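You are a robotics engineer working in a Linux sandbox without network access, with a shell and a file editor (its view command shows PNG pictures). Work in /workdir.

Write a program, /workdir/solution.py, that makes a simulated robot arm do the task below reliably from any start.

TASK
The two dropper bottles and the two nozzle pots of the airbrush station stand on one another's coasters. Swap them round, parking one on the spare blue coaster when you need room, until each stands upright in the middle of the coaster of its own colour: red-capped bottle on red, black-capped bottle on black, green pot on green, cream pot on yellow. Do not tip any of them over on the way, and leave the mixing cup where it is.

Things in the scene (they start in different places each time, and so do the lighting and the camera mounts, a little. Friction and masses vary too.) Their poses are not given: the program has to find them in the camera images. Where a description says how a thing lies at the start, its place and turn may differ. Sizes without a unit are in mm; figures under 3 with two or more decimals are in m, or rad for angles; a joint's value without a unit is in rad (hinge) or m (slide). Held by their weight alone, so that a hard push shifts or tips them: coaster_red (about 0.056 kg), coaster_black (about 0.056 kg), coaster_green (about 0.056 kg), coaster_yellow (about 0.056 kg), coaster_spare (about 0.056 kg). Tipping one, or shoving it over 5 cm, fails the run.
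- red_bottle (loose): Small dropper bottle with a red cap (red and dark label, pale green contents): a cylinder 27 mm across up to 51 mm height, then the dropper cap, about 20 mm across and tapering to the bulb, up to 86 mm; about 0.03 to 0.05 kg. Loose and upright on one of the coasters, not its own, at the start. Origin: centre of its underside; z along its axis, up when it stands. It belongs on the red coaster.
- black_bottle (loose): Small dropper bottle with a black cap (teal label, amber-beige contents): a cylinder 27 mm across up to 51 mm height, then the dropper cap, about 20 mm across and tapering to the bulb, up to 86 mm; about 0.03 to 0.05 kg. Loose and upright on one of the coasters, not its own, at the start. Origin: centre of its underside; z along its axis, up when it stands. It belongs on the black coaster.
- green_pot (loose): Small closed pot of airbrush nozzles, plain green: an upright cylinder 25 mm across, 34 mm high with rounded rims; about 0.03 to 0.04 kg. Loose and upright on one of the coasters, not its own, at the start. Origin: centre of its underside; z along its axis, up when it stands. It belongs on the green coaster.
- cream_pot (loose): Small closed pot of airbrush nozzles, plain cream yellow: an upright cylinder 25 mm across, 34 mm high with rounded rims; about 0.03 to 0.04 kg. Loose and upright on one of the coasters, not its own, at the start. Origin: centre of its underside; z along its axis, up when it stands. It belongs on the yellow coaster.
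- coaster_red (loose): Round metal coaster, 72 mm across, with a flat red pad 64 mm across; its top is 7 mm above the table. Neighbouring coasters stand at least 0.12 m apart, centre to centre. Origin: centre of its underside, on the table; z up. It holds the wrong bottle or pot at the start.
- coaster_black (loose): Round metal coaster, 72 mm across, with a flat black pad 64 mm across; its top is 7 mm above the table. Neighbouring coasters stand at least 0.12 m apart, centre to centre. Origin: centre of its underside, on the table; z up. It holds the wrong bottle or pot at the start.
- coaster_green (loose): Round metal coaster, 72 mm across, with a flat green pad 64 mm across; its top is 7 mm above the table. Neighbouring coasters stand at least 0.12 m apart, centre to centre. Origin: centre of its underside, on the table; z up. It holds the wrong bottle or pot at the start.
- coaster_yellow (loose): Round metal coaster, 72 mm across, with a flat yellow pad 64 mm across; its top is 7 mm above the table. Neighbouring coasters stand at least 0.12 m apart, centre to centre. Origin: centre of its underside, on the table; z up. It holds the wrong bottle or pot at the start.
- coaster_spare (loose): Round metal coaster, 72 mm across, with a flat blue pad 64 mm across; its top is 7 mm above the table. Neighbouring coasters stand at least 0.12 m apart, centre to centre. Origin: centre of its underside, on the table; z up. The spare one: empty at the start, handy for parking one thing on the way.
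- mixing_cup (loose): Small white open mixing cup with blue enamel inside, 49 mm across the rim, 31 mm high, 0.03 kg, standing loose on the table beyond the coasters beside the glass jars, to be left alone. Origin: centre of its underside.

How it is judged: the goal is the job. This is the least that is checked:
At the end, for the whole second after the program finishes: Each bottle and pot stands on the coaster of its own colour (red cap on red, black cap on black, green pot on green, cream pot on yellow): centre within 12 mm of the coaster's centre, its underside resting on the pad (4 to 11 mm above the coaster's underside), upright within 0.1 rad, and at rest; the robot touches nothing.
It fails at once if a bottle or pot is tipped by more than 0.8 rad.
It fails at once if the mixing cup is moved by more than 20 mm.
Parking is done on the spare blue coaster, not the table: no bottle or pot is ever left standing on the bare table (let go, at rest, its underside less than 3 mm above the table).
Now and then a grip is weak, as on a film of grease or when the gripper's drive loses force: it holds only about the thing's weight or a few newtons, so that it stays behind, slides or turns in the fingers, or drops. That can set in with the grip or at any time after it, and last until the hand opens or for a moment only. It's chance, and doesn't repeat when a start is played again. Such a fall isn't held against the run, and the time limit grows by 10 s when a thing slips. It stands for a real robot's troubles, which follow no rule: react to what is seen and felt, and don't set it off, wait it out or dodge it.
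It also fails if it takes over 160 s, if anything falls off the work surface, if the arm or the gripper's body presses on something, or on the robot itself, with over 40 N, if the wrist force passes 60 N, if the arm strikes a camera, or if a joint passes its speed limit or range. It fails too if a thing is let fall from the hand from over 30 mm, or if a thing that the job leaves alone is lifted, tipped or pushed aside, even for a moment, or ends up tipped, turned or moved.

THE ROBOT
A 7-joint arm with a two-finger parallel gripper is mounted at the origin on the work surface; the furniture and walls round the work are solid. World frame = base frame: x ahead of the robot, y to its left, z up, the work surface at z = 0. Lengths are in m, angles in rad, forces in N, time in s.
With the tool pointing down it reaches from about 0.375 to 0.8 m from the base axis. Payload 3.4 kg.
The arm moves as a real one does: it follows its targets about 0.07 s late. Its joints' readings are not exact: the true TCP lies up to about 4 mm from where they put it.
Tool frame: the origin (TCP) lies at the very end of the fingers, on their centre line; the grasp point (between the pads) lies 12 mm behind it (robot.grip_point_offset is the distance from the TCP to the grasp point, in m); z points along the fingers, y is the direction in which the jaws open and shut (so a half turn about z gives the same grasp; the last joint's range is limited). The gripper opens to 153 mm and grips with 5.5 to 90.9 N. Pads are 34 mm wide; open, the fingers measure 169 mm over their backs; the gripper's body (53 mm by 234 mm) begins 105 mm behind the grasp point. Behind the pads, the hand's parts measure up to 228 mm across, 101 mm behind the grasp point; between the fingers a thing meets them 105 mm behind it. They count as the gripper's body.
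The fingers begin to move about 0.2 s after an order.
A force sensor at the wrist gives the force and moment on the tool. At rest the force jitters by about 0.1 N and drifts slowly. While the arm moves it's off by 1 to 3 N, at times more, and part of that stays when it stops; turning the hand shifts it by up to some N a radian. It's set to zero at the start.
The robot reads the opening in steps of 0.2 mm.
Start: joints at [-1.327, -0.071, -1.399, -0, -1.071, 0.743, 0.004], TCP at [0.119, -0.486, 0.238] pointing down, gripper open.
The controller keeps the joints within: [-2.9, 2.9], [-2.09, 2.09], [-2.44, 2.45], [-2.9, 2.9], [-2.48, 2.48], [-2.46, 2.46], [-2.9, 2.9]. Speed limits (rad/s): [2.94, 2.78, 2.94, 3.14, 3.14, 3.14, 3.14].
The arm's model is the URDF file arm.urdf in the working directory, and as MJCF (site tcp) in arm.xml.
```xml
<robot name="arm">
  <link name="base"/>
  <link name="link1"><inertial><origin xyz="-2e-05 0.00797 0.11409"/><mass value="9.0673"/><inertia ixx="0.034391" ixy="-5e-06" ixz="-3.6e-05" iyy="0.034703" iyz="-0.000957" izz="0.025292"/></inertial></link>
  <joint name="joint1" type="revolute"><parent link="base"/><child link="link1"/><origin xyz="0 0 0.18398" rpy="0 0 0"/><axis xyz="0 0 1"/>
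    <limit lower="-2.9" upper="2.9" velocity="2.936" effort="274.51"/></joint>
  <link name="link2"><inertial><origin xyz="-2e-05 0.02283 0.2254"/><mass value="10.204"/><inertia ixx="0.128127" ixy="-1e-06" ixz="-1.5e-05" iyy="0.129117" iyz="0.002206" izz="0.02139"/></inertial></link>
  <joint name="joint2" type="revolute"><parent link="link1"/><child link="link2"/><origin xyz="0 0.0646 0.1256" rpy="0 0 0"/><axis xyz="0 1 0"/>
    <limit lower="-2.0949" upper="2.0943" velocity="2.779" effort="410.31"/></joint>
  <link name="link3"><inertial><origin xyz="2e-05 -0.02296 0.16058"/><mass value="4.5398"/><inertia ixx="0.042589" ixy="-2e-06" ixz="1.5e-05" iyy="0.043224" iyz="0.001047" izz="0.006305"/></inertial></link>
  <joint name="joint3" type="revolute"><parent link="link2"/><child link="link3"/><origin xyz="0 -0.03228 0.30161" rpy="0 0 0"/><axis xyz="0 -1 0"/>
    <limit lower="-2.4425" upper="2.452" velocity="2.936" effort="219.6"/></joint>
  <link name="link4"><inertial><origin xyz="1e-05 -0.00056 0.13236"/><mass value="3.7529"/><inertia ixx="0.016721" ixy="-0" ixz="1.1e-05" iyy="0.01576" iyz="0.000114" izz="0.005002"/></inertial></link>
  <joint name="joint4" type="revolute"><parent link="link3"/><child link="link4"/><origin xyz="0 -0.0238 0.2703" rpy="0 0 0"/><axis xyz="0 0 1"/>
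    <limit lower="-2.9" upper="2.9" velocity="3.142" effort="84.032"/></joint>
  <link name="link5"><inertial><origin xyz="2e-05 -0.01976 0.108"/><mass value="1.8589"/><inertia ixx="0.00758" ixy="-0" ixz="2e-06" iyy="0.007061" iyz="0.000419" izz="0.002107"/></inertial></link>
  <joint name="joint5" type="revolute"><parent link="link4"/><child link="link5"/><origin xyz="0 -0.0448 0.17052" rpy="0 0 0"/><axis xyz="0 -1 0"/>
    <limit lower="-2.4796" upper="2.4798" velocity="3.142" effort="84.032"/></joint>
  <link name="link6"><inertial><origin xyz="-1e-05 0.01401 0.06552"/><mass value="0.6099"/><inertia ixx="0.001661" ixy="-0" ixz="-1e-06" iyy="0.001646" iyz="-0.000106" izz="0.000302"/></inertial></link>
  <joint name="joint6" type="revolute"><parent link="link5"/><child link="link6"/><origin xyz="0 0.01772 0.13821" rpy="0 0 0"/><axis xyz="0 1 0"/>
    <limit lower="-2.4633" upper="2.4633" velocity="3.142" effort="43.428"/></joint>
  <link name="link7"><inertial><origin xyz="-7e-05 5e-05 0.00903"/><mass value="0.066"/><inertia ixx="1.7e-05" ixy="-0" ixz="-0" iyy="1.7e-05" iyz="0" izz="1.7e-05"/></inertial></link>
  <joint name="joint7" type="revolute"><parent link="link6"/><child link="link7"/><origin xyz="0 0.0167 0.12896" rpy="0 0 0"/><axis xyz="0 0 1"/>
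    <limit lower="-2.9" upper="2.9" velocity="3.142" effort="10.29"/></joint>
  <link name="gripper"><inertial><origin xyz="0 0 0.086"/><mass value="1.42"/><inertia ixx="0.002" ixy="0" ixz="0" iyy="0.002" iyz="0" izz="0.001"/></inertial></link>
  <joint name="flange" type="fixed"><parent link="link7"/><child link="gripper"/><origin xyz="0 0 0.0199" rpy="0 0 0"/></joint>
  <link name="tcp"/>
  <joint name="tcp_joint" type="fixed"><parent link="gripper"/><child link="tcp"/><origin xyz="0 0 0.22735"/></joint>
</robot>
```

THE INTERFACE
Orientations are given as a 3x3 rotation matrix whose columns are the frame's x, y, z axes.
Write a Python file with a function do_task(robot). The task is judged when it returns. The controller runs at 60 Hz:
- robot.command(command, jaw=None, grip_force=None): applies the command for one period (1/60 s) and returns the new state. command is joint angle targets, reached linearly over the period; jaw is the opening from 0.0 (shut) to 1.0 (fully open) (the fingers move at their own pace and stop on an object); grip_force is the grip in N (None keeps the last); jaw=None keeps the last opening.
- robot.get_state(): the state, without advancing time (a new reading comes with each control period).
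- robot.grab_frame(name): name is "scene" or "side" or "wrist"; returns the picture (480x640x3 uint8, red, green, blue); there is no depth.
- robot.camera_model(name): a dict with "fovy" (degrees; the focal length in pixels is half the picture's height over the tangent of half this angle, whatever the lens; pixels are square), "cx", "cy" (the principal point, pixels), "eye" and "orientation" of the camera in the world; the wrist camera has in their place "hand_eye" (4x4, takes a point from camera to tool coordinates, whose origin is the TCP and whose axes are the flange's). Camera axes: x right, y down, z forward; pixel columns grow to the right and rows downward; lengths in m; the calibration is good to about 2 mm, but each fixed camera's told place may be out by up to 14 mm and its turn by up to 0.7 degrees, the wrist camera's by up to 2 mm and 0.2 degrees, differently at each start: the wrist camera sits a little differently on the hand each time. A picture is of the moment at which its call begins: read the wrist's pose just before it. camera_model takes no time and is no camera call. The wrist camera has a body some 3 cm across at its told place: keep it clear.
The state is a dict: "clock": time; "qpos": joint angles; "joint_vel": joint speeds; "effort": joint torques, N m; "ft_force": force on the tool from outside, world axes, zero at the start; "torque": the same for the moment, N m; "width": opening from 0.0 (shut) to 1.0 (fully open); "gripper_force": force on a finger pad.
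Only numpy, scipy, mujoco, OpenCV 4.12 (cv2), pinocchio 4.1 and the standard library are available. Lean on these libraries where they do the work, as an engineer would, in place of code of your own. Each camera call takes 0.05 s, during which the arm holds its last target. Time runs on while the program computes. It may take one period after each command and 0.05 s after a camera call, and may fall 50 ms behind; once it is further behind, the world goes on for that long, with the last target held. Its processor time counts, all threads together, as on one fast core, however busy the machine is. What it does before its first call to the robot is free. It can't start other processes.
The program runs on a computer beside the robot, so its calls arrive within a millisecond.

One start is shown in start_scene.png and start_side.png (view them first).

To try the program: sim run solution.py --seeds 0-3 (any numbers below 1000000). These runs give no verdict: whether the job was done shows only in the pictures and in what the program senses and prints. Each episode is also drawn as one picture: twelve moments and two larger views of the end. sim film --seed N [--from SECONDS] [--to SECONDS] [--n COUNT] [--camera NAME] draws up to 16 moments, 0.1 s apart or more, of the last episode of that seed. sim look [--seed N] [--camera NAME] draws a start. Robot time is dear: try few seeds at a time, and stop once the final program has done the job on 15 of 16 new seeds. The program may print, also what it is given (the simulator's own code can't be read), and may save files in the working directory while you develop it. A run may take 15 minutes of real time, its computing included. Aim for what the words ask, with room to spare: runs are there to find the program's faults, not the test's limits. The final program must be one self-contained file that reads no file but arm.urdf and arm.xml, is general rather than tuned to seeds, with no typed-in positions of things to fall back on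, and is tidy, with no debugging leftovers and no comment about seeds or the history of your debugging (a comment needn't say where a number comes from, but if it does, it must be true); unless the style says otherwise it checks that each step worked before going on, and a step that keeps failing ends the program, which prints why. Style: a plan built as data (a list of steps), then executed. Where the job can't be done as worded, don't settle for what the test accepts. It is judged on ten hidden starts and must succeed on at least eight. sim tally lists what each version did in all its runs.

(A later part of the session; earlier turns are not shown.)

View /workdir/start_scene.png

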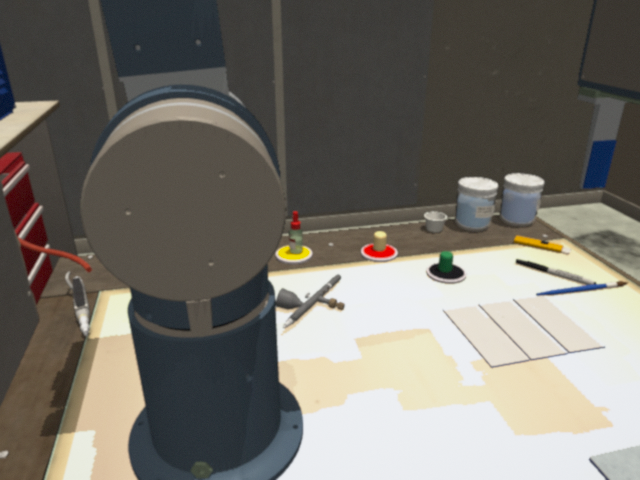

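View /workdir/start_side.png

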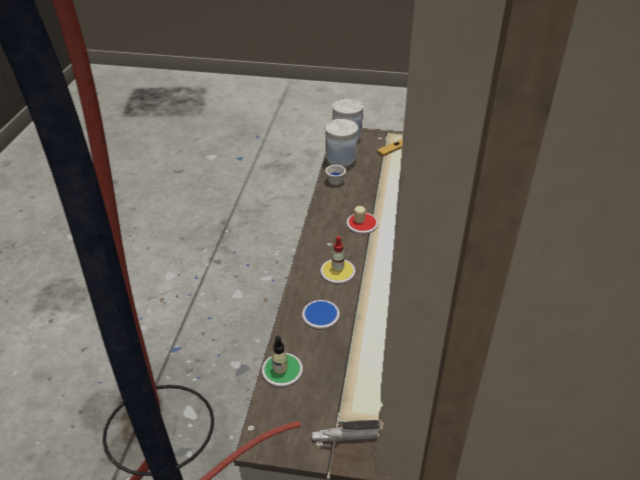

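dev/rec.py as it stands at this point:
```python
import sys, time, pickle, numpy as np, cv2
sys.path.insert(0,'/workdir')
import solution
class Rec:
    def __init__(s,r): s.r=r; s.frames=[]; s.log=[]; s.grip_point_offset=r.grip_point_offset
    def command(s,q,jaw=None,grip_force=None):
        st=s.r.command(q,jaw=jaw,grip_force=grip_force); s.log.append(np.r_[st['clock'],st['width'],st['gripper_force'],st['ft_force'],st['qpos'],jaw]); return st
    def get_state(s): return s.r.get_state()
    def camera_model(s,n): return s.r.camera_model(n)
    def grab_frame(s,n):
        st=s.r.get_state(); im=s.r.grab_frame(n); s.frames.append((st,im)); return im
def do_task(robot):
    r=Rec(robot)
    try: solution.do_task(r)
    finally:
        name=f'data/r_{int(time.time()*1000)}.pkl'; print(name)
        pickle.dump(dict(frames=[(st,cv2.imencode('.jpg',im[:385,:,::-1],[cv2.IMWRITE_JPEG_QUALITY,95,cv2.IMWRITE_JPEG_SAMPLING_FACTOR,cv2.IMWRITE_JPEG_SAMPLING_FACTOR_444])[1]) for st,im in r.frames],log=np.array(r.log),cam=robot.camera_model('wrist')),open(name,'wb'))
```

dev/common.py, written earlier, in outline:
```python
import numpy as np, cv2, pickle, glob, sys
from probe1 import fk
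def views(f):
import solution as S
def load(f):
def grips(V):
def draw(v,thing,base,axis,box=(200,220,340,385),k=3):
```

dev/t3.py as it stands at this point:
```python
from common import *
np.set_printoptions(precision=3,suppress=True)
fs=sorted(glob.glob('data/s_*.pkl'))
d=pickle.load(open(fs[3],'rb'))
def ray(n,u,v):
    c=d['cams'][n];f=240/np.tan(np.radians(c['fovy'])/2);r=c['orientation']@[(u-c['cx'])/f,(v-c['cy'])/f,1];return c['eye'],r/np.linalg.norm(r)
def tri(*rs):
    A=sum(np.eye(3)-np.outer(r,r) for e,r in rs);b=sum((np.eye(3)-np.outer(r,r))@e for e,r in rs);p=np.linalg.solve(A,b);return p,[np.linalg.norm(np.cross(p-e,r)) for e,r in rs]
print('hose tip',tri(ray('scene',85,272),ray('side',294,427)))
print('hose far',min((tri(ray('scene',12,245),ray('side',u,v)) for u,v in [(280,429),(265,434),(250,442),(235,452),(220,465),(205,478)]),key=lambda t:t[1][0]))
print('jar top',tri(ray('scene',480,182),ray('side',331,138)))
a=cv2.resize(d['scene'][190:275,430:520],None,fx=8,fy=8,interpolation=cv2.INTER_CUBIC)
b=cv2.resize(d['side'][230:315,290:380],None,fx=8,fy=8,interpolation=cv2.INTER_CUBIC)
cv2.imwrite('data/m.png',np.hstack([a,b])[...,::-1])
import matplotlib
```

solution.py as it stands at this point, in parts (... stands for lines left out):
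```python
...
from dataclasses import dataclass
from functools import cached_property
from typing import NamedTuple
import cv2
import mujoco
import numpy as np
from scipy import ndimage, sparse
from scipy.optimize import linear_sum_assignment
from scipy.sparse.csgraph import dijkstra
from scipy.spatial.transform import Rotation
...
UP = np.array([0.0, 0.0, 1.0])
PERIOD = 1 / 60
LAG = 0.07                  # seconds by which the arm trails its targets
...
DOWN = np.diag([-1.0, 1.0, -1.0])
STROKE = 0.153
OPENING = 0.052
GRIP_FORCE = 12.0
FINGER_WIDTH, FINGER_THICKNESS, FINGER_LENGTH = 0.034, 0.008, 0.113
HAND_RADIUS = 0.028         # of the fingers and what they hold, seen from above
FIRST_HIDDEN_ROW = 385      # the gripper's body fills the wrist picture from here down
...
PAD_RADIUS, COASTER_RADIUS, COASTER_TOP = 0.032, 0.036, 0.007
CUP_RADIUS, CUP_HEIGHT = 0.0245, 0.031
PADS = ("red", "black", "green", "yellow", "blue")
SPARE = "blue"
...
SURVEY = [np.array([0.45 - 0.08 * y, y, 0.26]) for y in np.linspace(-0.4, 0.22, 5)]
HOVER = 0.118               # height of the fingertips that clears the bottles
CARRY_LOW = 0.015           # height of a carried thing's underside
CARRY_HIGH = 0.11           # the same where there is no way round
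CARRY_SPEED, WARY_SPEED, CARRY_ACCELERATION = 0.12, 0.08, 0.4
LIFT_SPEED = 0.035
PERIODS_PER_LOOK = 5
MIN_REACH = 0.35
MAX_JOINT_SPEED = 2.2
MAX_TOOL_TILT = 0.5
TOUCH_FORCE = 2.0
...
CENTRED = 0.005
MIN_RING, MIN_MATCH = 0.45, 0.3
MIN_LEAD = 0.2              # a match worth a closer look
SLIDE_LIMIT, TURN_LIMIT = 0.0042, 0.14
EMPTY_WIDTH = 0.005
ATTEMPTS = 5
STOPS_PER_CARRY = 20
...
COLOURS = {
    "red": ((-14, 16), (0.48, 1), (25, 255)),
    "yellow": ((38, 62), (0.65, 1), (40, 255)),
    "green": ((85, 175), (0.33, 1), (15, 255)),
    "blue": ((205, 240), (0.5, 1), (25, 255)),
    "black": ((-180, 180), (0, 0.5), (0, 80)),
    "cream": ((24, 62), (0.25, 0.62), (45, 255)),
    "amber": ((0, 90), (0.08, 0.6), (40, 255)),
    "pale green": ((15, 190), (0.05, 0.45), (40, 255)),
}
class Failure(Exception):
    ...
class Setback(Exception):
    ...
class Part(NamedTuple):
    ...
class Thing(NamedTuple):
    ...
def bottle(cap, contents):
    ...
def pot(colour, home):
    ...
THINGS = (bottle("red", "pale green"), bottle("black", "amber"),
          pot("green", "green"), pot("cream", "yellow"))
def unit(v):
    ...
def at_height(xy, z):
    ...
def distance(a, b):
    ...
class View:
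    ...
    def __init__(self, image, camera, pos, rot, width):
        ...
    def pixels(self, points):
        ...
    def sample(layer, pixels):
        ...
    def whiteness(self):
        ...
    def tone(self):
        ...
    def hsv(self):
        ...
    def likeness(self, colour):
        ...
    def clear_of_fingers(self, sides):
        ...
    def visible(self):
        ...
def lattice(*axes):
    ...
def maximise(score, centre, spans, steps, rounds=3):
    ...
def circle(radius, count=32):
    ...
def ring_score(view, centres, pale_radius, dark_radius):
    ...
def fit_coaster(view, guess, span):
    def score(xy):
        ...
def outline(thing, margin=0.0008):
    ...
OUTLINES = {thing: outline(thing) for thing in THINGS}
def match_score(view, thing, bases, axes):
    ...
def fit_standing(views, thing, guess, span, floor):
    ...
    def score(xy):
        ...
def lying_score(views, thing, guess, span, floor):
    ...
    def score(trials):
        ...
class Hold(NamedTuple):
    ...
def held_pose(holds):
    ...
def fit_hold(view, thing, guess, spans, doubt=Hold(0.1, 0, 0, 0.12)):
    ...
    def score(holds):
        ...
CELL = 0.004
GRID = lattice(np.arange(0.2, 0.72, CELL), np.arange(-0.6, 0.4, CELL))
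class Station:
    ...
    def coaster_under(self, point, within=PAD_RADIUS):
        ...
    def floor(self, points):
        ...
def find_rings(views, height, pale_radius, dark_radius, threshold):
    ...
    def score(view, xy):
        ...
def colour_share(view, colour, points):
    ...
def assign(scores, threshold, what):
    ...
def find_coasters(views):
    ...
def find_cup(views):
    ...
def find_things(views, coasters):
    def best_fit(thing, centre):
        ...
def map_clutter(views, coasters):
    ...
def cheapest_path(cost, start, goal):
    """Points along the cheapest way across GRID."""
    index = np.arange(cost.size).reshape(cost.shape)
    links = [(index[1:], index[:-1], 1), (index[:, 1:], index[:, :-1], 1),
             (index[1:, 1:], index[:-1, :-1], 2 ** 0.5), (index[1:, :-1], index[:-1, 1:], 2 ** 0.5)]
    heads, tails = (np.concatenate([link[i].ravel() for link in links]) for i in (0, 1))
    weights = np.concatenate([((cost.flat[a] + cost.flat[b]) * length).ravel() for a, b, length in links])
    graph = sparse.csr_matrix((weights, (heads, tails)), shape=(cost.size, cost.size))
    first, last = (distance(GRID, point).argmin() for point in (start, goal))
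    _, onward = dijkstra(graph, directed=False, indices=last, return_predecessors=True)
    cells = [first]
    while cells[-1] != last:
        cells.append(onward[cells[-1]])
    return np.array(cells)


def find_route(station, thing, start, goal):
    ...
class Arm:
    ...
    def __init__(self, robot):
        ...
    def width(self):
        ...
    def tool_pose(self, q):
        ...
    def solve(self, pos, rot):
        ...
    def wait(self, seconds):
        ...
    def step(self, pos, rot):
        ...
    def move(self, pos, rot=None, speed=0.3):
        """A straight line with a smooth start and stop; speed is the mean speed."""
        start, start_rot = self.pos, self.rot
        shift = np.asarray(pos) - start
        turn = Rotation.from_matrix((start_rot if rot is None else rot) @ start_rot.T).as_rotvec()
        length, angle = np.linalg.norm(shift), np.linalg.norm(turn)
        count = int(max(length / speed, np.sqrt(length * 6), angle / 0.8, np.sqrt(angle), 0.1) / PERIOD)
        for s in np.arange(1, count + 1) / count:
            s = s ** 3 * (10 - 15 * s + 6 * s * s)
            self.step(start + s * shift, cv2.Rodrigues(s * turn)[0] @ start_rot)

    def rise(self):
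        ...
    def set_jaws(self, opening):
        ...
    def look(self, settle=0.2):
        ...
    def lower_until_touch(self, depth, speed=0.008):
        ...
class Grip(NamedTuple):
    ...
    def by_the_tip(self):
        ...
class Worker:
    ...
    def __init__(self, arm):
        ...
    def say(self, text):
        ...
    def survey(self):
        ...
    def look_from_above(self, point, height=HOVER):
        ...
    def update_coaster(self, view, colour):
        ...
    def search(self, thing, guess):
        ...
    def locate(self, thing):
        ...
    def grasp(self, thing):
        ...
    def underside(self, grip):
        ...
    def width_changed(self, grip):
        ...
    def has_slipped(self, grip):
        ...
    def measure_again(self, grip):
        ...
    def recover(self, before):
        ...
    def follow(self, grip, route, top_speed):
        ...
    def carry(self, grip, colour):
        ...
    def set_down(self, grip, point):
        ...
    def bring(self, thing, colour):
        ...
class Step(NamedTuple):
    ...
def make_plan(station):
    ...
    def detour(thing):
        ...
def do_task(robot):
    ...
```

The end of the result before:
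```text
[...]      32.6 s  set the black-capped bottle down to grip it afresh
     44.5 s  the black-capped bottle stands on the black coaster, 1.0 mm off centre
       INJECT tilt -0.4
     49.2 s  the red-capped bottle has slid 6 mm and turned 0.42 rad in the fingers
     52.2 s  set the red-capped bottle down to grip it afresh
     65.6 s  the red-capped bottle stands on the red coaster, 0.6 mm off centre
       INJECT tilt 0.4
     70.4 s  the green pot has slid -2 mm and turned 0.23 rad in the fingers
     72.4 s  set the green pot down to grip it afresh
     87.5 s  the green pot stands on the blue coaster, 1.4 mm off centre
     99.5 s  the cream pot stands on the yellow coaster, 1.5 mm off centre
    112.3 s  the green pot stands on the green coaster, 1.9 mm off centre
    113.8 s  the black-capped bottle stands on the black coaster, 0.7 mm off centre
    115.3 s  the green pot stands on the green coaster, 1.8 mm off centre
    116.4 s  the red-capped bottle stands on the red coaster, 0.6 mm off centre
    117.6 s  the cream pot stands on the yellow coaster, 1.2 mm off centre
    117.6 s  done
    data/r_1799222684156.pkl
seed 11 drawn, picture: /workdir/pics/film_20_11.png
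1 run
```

```bash
cd /workdir; python - <<'E'
s=open('solution.py').read()
def rep(a,b):
    global s
    assert s.count(a)==1,(a,s.count(a)); s=s.replace(a,b)
rep('np.sqrt(angle), 0.1)','np.sqrt(angle * 3), 0.1)')
rep('"""Points along the cheapest way across GRID."""','"""Flat indices of the GRID cells along the cheapest way from start to goal."""')
rep('''        count = int(max(length / speed, np.sqrt(length * 6), angle / 0.8, np.sqrt(angle * 3), 0.1) / PERIOD)
''','''        duration = max(length / speed, np.sqrt(length * 6), np.sqrt(angle * 3), 0.1)
        count = int(duration / PERIOD)
''')
open('solution.py','w').write(s)
E
cat > dev/ends.py <<'E'
import sys,glob,cv2,numpy as np,os
ims=[]
for s in sys.argv[1:]:
    f=max(glob.glob(f'pics/film_*_{s}.png'),key=os.path.getmtime); im=cv2.imread(f)
    a=im[675:1125]; sc=cv2.resize(im[450:675,900:1200][70:160,60:300],(1200,450),interpolation=cv2.INTER_CUBIC)[100:400]
    t=cv2.resize(np.vstack([a,sc]),None,fx=.8,fy=.8,interpolation=cv2.INTER_AREA); cv2.putText(t,s,(10,60),0,1.2,(0,255,255),2); ims.append(t)
cv2.imwrite('data/m.png',np.vstack([np.hstack(ims[i:i+2]) for i in range(0,len(ims),2)]))
E
sim run solution.py --seeds 100-103 > data/f1.txt; grep -v 'check:\|move:\|park:\|stands on\|printed' data/f1.txt; grep -B8 done data/f1.txt | grep -o '[0-9.]* mm' | tr '\n' ' '; python dev/ends.py 100 101 102 103
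```

View /workdir/data/m.png

```text
seed 100: ran (72.19 s, 0.44 s of it while the program computed)
  peaks (forces smoothed over 0.04 s; joint_speed as a share of its limit): {'wrist_N': 10.59, 'joint_speed': 0.45}
     70.8 s  done
seed 101: ran (78.01 s, 0.46 s of it while the program computed)
  peaks (forces smoothed over 0.04 s; joint_speed as a share of its limit): {'wrist_N': 10.98, 'joint_speed': 0.44}
     34.2 s  the red-capped bottle has slid 1 mm and turned 0.00 rad in the fingers
     36.0 s  the red-capped bottle has slid 5 mm and turned 0.00 rad in the fingers
     38.0 s  set the red-capped bottle down to grip it afresh
     76.7 s  done
seed 102: ran (73.64 s, 0.44 s of it while the program computed)
  peaks (forces smoothed over 0.04 s; joint_speed as a share of its limit): {'wrist_N': 11.37, 'joint_speed': 0.42}
     72.3 s  done
seed 103: ran (82.63 s, 0.42 s of it while the program computed)
  peaks (forces smoothed over 0.04 s; joint_speed as a share of its limit): {'wrist_N': 10.77, 'joint_speed': 0.42}
     81.3 s  done
seed 100 drawn, picture: /workdir/pics/film_24_100.png
seed 101 drawn, picture: /workdir/pics/film_24_101.png
seed 102 drawn, picture: /workdir/pics/film_24_102.png
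seed 103 drawn, picture: /workdir/pics/film_24_103.png
4 run
0.4 mm 0.4 mm 0.3 mm 0.8 mm 4.1 mm 1.0 mm 1.1 mm 1.9 mm 0.6 mm 0.0 mm 0.8 mm 0.9 mm 1.9 mm 0.6 mm 2.8 mm 1.2 mm
```

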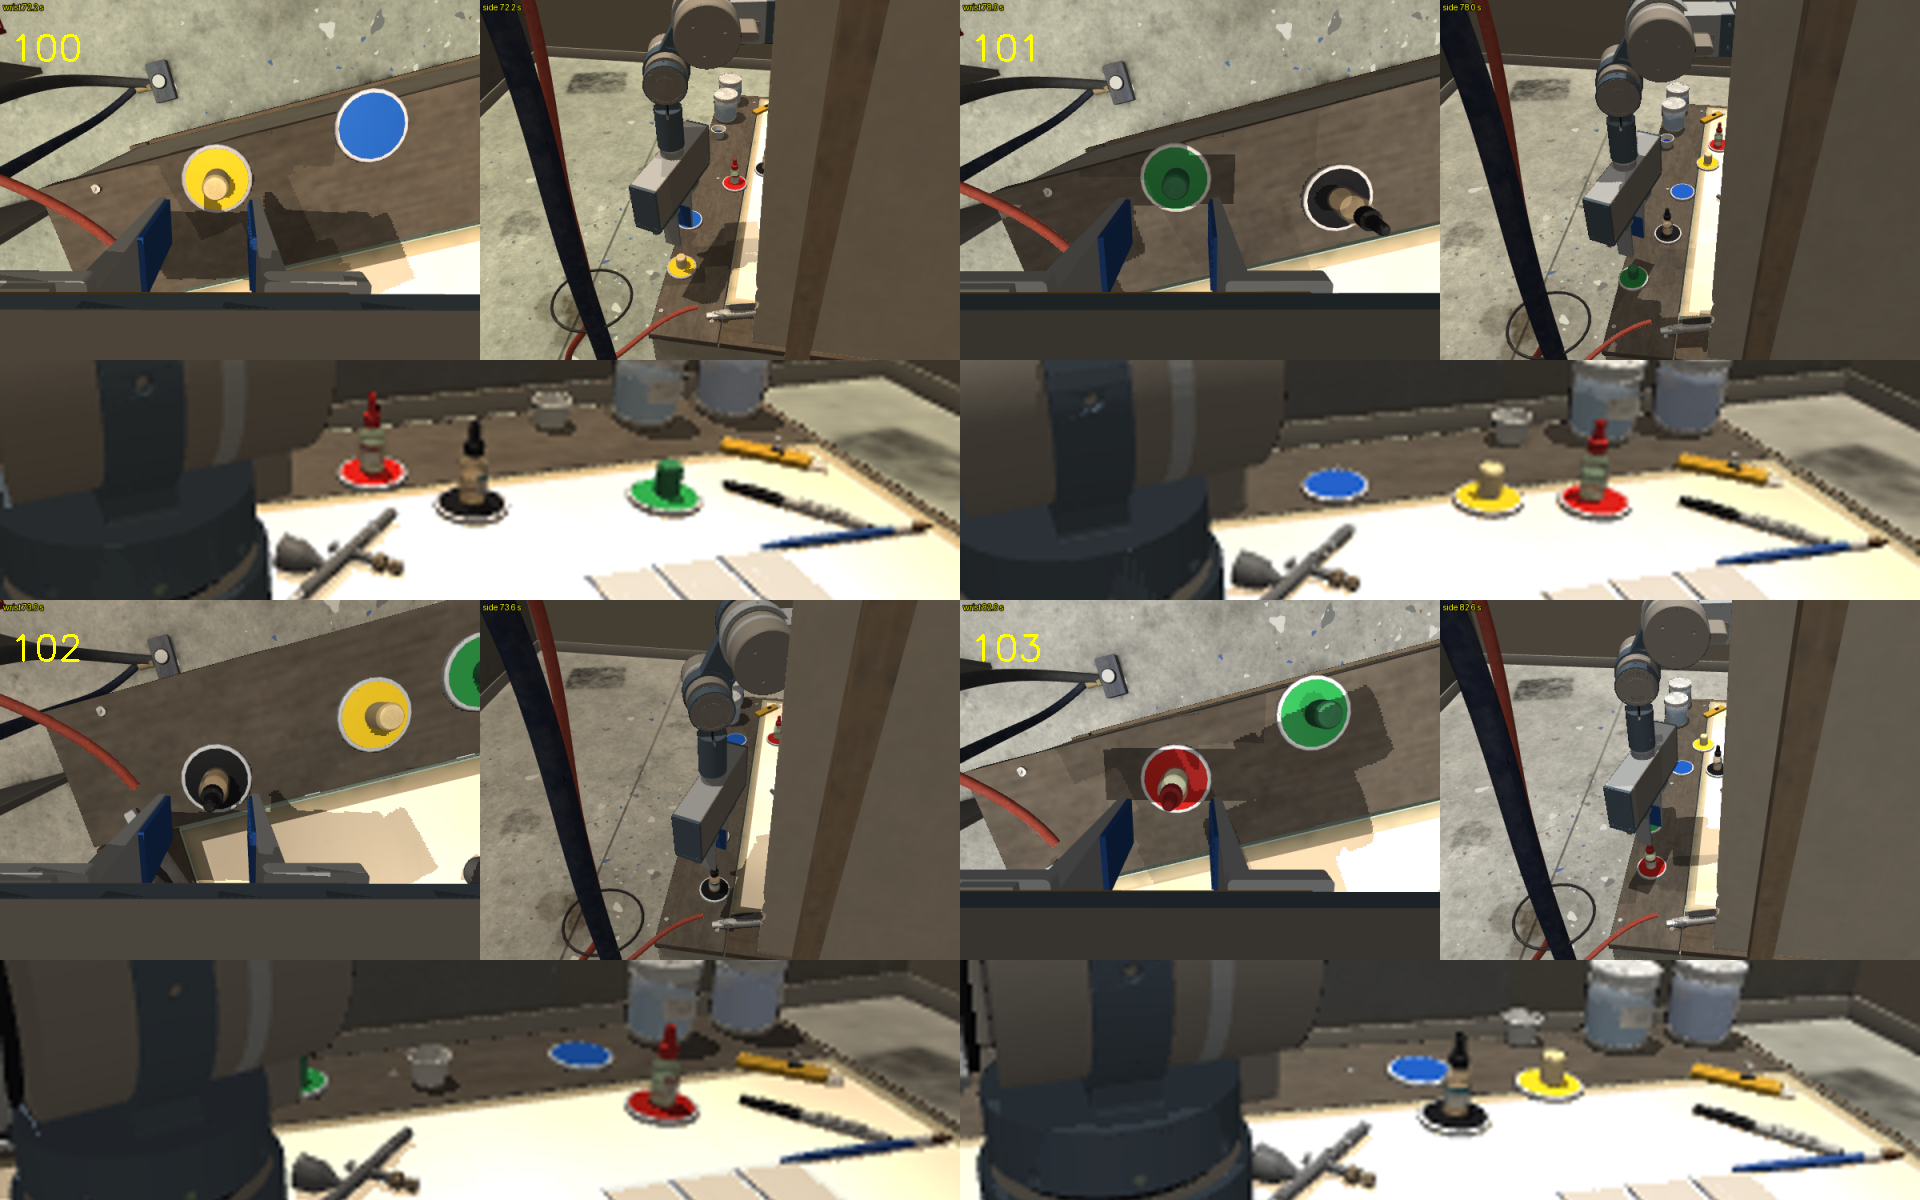

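```bash
cd /workdir; sim run solution.py --seeds 104-109 > data/f2.txt; grep -v 'check:\|move:\|park:\|stands on\|printed\|drawn' data/f2.txt; grep -B8 done data/f2.txt | grep -o '[0-9.]* mm' | tr '\n' ' '; python dev/ends.py 104 105 106 107 108 109
```

View /workdir/data/m.png

```text
seed 104: ran (72.58 s, 0.47 s of it while the program computed)
  peaks (forces smoothed over 0.04 s; joint_speed as a share of its limit): {'wrist_N': 11.64, 'joint_speed': 0.45}
     55.9 s  the cream pot has slid 9 mm and turned 0.00 rad in the fingers
     57.2 s  set the cream pot down to grip it afresh
     71.2 s  done
seed 105: ran (82.25 s, 0.47 s of it while the program computed)
  peaks (forces smoothed over 0.04 s; joint_speed as a share of its limit): {'wrist_N': 11.15, 'joint_speed': 0.44}
     80.9 s  done
seed 106: ran (34.74 s, 0.56 s of it while the program computed)
  peaks (forces smoothed over 0.04 s; joint_speed as a share of its limit): {'wrist_N': 10.66, 'joint_speed': 0.24}
     33.3 s  giving up: the red-capped bottle cannot be seen well enough
seed 107: ran (90.3 s, 0.43 s of it while the program computed)
  peaks (forces smoothed over 0.04 s; joint_speed as a share of its limit): {'wrist_N': 11.27, 'joint_speed': 0.4}
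     89.0 s  done
seed 108: ran (74.29 s, 0.38 s of it while the program computed)
  peaks (forces smoothed over 0.04 s; joint_speed as a share of its limit): {'wrist_N': 11.25, 'joint_speed': 0.46}
     21.8 s  the green pot has slid 7 mm and turned 0.00 rad in the fingers
     23.4 s  set the green pot down to grip it afresh
     72.9 s  done
seed 109: ran (69.43 s, 0.41 s of it while the program computed)
  peaks (forces smoothed over 0.04 s; joint_speed as a share of its limit): {'wrist_N': 11.37, 'joint_speed': 0.39}
     23.7 s  the cream pot has slid 5 mm and turned 0.00 rad in the fingers
     68.1 s  done
6 run
0.8 mm 1.8 mm 0.2 mm 1.0 mm 1.9 mm 0.3 mm 1.9 mm 1.2 mm 0.9 mm 0.4 mm 1.2 mm 1.0 mm 0.3 mm 1.3 mm 1.0 mm 0.9 mm 1.3 mm 0.2 mm 0.6 mm 2.0 mm
```

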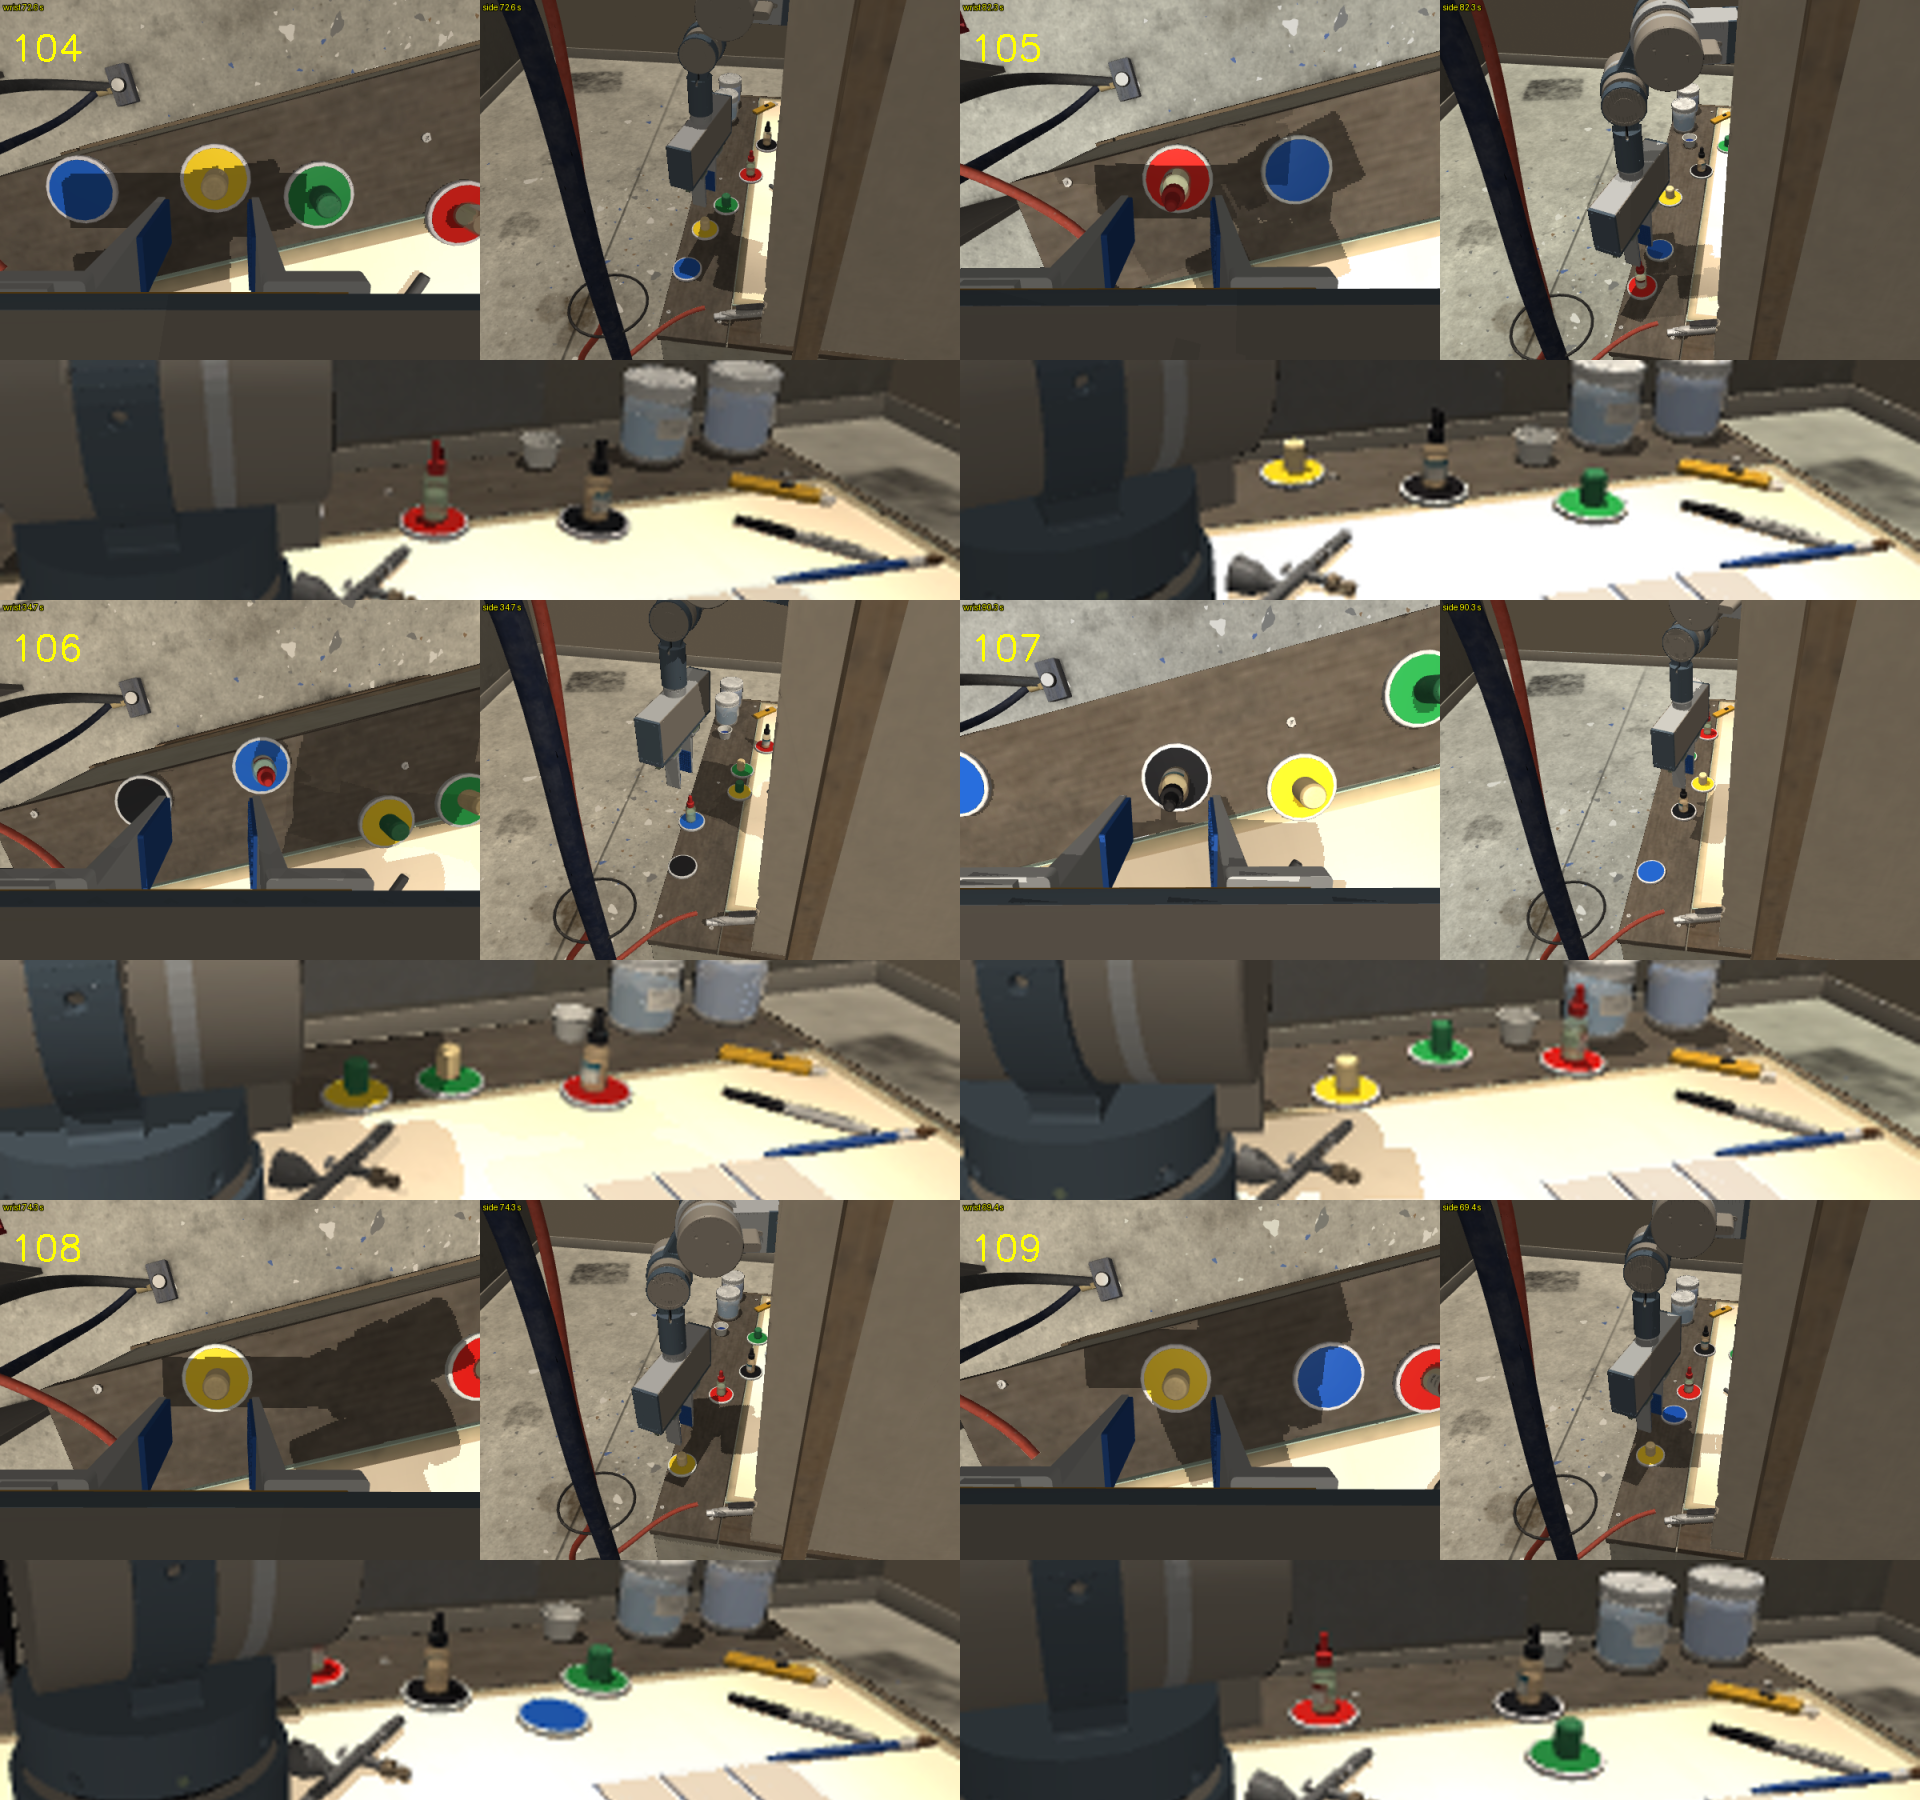

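```bash
cd /workdir; sim run dev/rec.py --seeds 106 | tee data/log5.txt | tail -7; cat > dev/t19.py <<'E'
from common import *
T=S.THINGS; f=sorted(glob.glob('data/r_*.pkl'))[-1]; V,L=load(f); ims=[]
for v in [v for v in V[5:] if v.width>.04 and v.pos[2]<.13][:2]+[v for v in V[5:] if v.width<.04][-1:]:
    z=.007 if v.width>.04 else .015
    b,q=S.fit_standing([v],T[0],v.pos,.02,lambda xy:z); print(q,b-v.pos)
    u=v.pixels(b[None])[0].astype(int); ims.append(draw(v,T[0],b,S.UP,(u[0]-50,u[1]-35,u[0]+50,u[1]+75),5))
    te=v.eye-b; s=S.unit(np.cross(S.UP,te)); t=np.cross(s,S.UP)
    for c,i,o,fa in S.OUTLINES[T[0]]:
        px=v.pixels((b+fa@np.array([s,t,S.UP]))[None]); print(c,[v.sample(x,px)[0].round(2) for x in v.hsv])
sheet(ims,3)
E
python dev/t19.py
```

View /workdir/data/m.png

```text
  peaks (forces smoothed over 0.04 s; joint_speed as a share of its limit): {'wrist_N': 10.61, 'joint_speed': 0.24}
  printed:
      8.0 s  park: red-capped bottle, blue coaster
     33.9 s  giving up: the red-capped bottle cannot be seen well enough
    data/r_1799223979385.pkl
seed 106 drawn, picture: /workdir/pics/film_31_106.png
1 run
0.707352876663208 [-0.004  -0.002  -0.1128]
pale green [array([25.96, 54.73, 90.35, 33.06, 43.17, 84.98, 23.2 , 62.25, 87.92], dtype=float32), array([0.23, 0.23, 0.21, 0.2 , 0.27, 0.2 , 0.25, 0.22, 0.21], dtype=float32), array([131.2 , 115.04, 180.18, 133.68, 109.66, 183.88, 120.26, 118.86, 180.09], dtype=float32)]
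red [array([ 8.56,  7.36,  6.91,  7.13,  6.41,  6.03, 10.34, 10.21,  8.19], dtype=float32), array([0.47, 0.51, 0.53, 0.49, 0.5 , 0.52, 0.46, 0.47, 0.47], dtype=float32), array([119.49, 116.38, 121.1 , 111.05, 111.33, 117.41, 115.84, 111.52, 113.95], dtype=float32)]
red [array([ 5.67,  5.62,  5.94,  6.43,  6.05,  5.65, 10.31,  7.03,  6.76], dtype=float32), array([0.54, 0.55, 0.56, 0.5 , 0.52, 0.54, 0.48, 0.49, 0.52], dtype=float32), array([121.18, 122.1 , 122.52, 115.38, 118.05, 117.32, 106.37, 108.73, 107.  ], dtype=float32)]
0.3121669590473175 [-0.0035  0.002  -0.1091]
pale green [array([142.89, 138.09, 145.06, 141.07, 133.75, 134.97, 140.16, 144.58, 147.19], dtype=float32), array([0.14, 0.13, 0.12, 0.14, 0.13, 0.12, 0.14, 0.14, 0.13], dtype=float32), array([200.46, 211.33, 207.18, 207.8 , 214.63, 209.09, 207.83, 210.2 , 205.52], dtype=float32)]
red [array([347.65, 346.93, 346.74, 344.24, 342.02, 338.91, 347.89, 345.74, 344.92], dtype=float32), array([0.53, 0.54, 0.53, 0.49, 0.48, 0.44, 0.5 , 0.47, 0.47], dtype=float32), array([183.22, 189.21, 186.8 , 170.5 , 164.25, 148.71, 190.63, 178.28, 171.57], dtype=float32)]
red [array([344.5 , 348.46, 354.66, 340.01, 346.75, 352.85, 336.63, 344.55, 353.05], dtype=float32), array([0.45, 0.51, 0.61, 0.42, 0.49, 0.61, 0.4 , 0.46, 0.57], dtype=float32), array([146.03, 162.52, 210.32, 139.39, 157.08, 217.91, 129.37, 142.21, 186.62], dtype=float32)]
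0.5300996899604797 [-0.003  -0.001  -0.0211]
pale green [array([ 18.64, 180.81, 154.29,  29.46, 291.42, 155.84, 208.05, 207.93, 155.93], dtype=float32), array([0.07, 0.13, 0.15, 0.04, 0.09, 0.14, 0.04, 0.12, 0.14], dtype=float32), array([149.64, 150.15, 218.13, 147.51, 118.79, 214.58, 138.42, 135.06, 213.82], dtype=float32)]
red [array([356.06, 357.88, 357.38, 356.58, 356.37, 356.82, 355.69, 356.77, 357.86], dtype=float32), array([0.64, 0.65, 0.71, 0.62, 0.64, 0.69, 0.61, 0.62, 0.63], dtype=float32), array([128.14, 128.95, 144.44, 115.37, 118.88, 137.14, 107.84, 110.28, 117.55], dtype=float32)]
red [array([359.44, 359.66, 358.9 , 358.31, 359.28, 358.54, 356.94, 357.67, 358.25], dtype=float32), array([0.69, 0.71, 0.72, 0.69, 0.69, 0.71, 0.67, 0.7 , 0.68], dtype=float32), array([132.94, 132.88, 133.28, 124.37, 124.24, 124.24, 111.53, 111.1 , 110.27], dtype=float32)]
```

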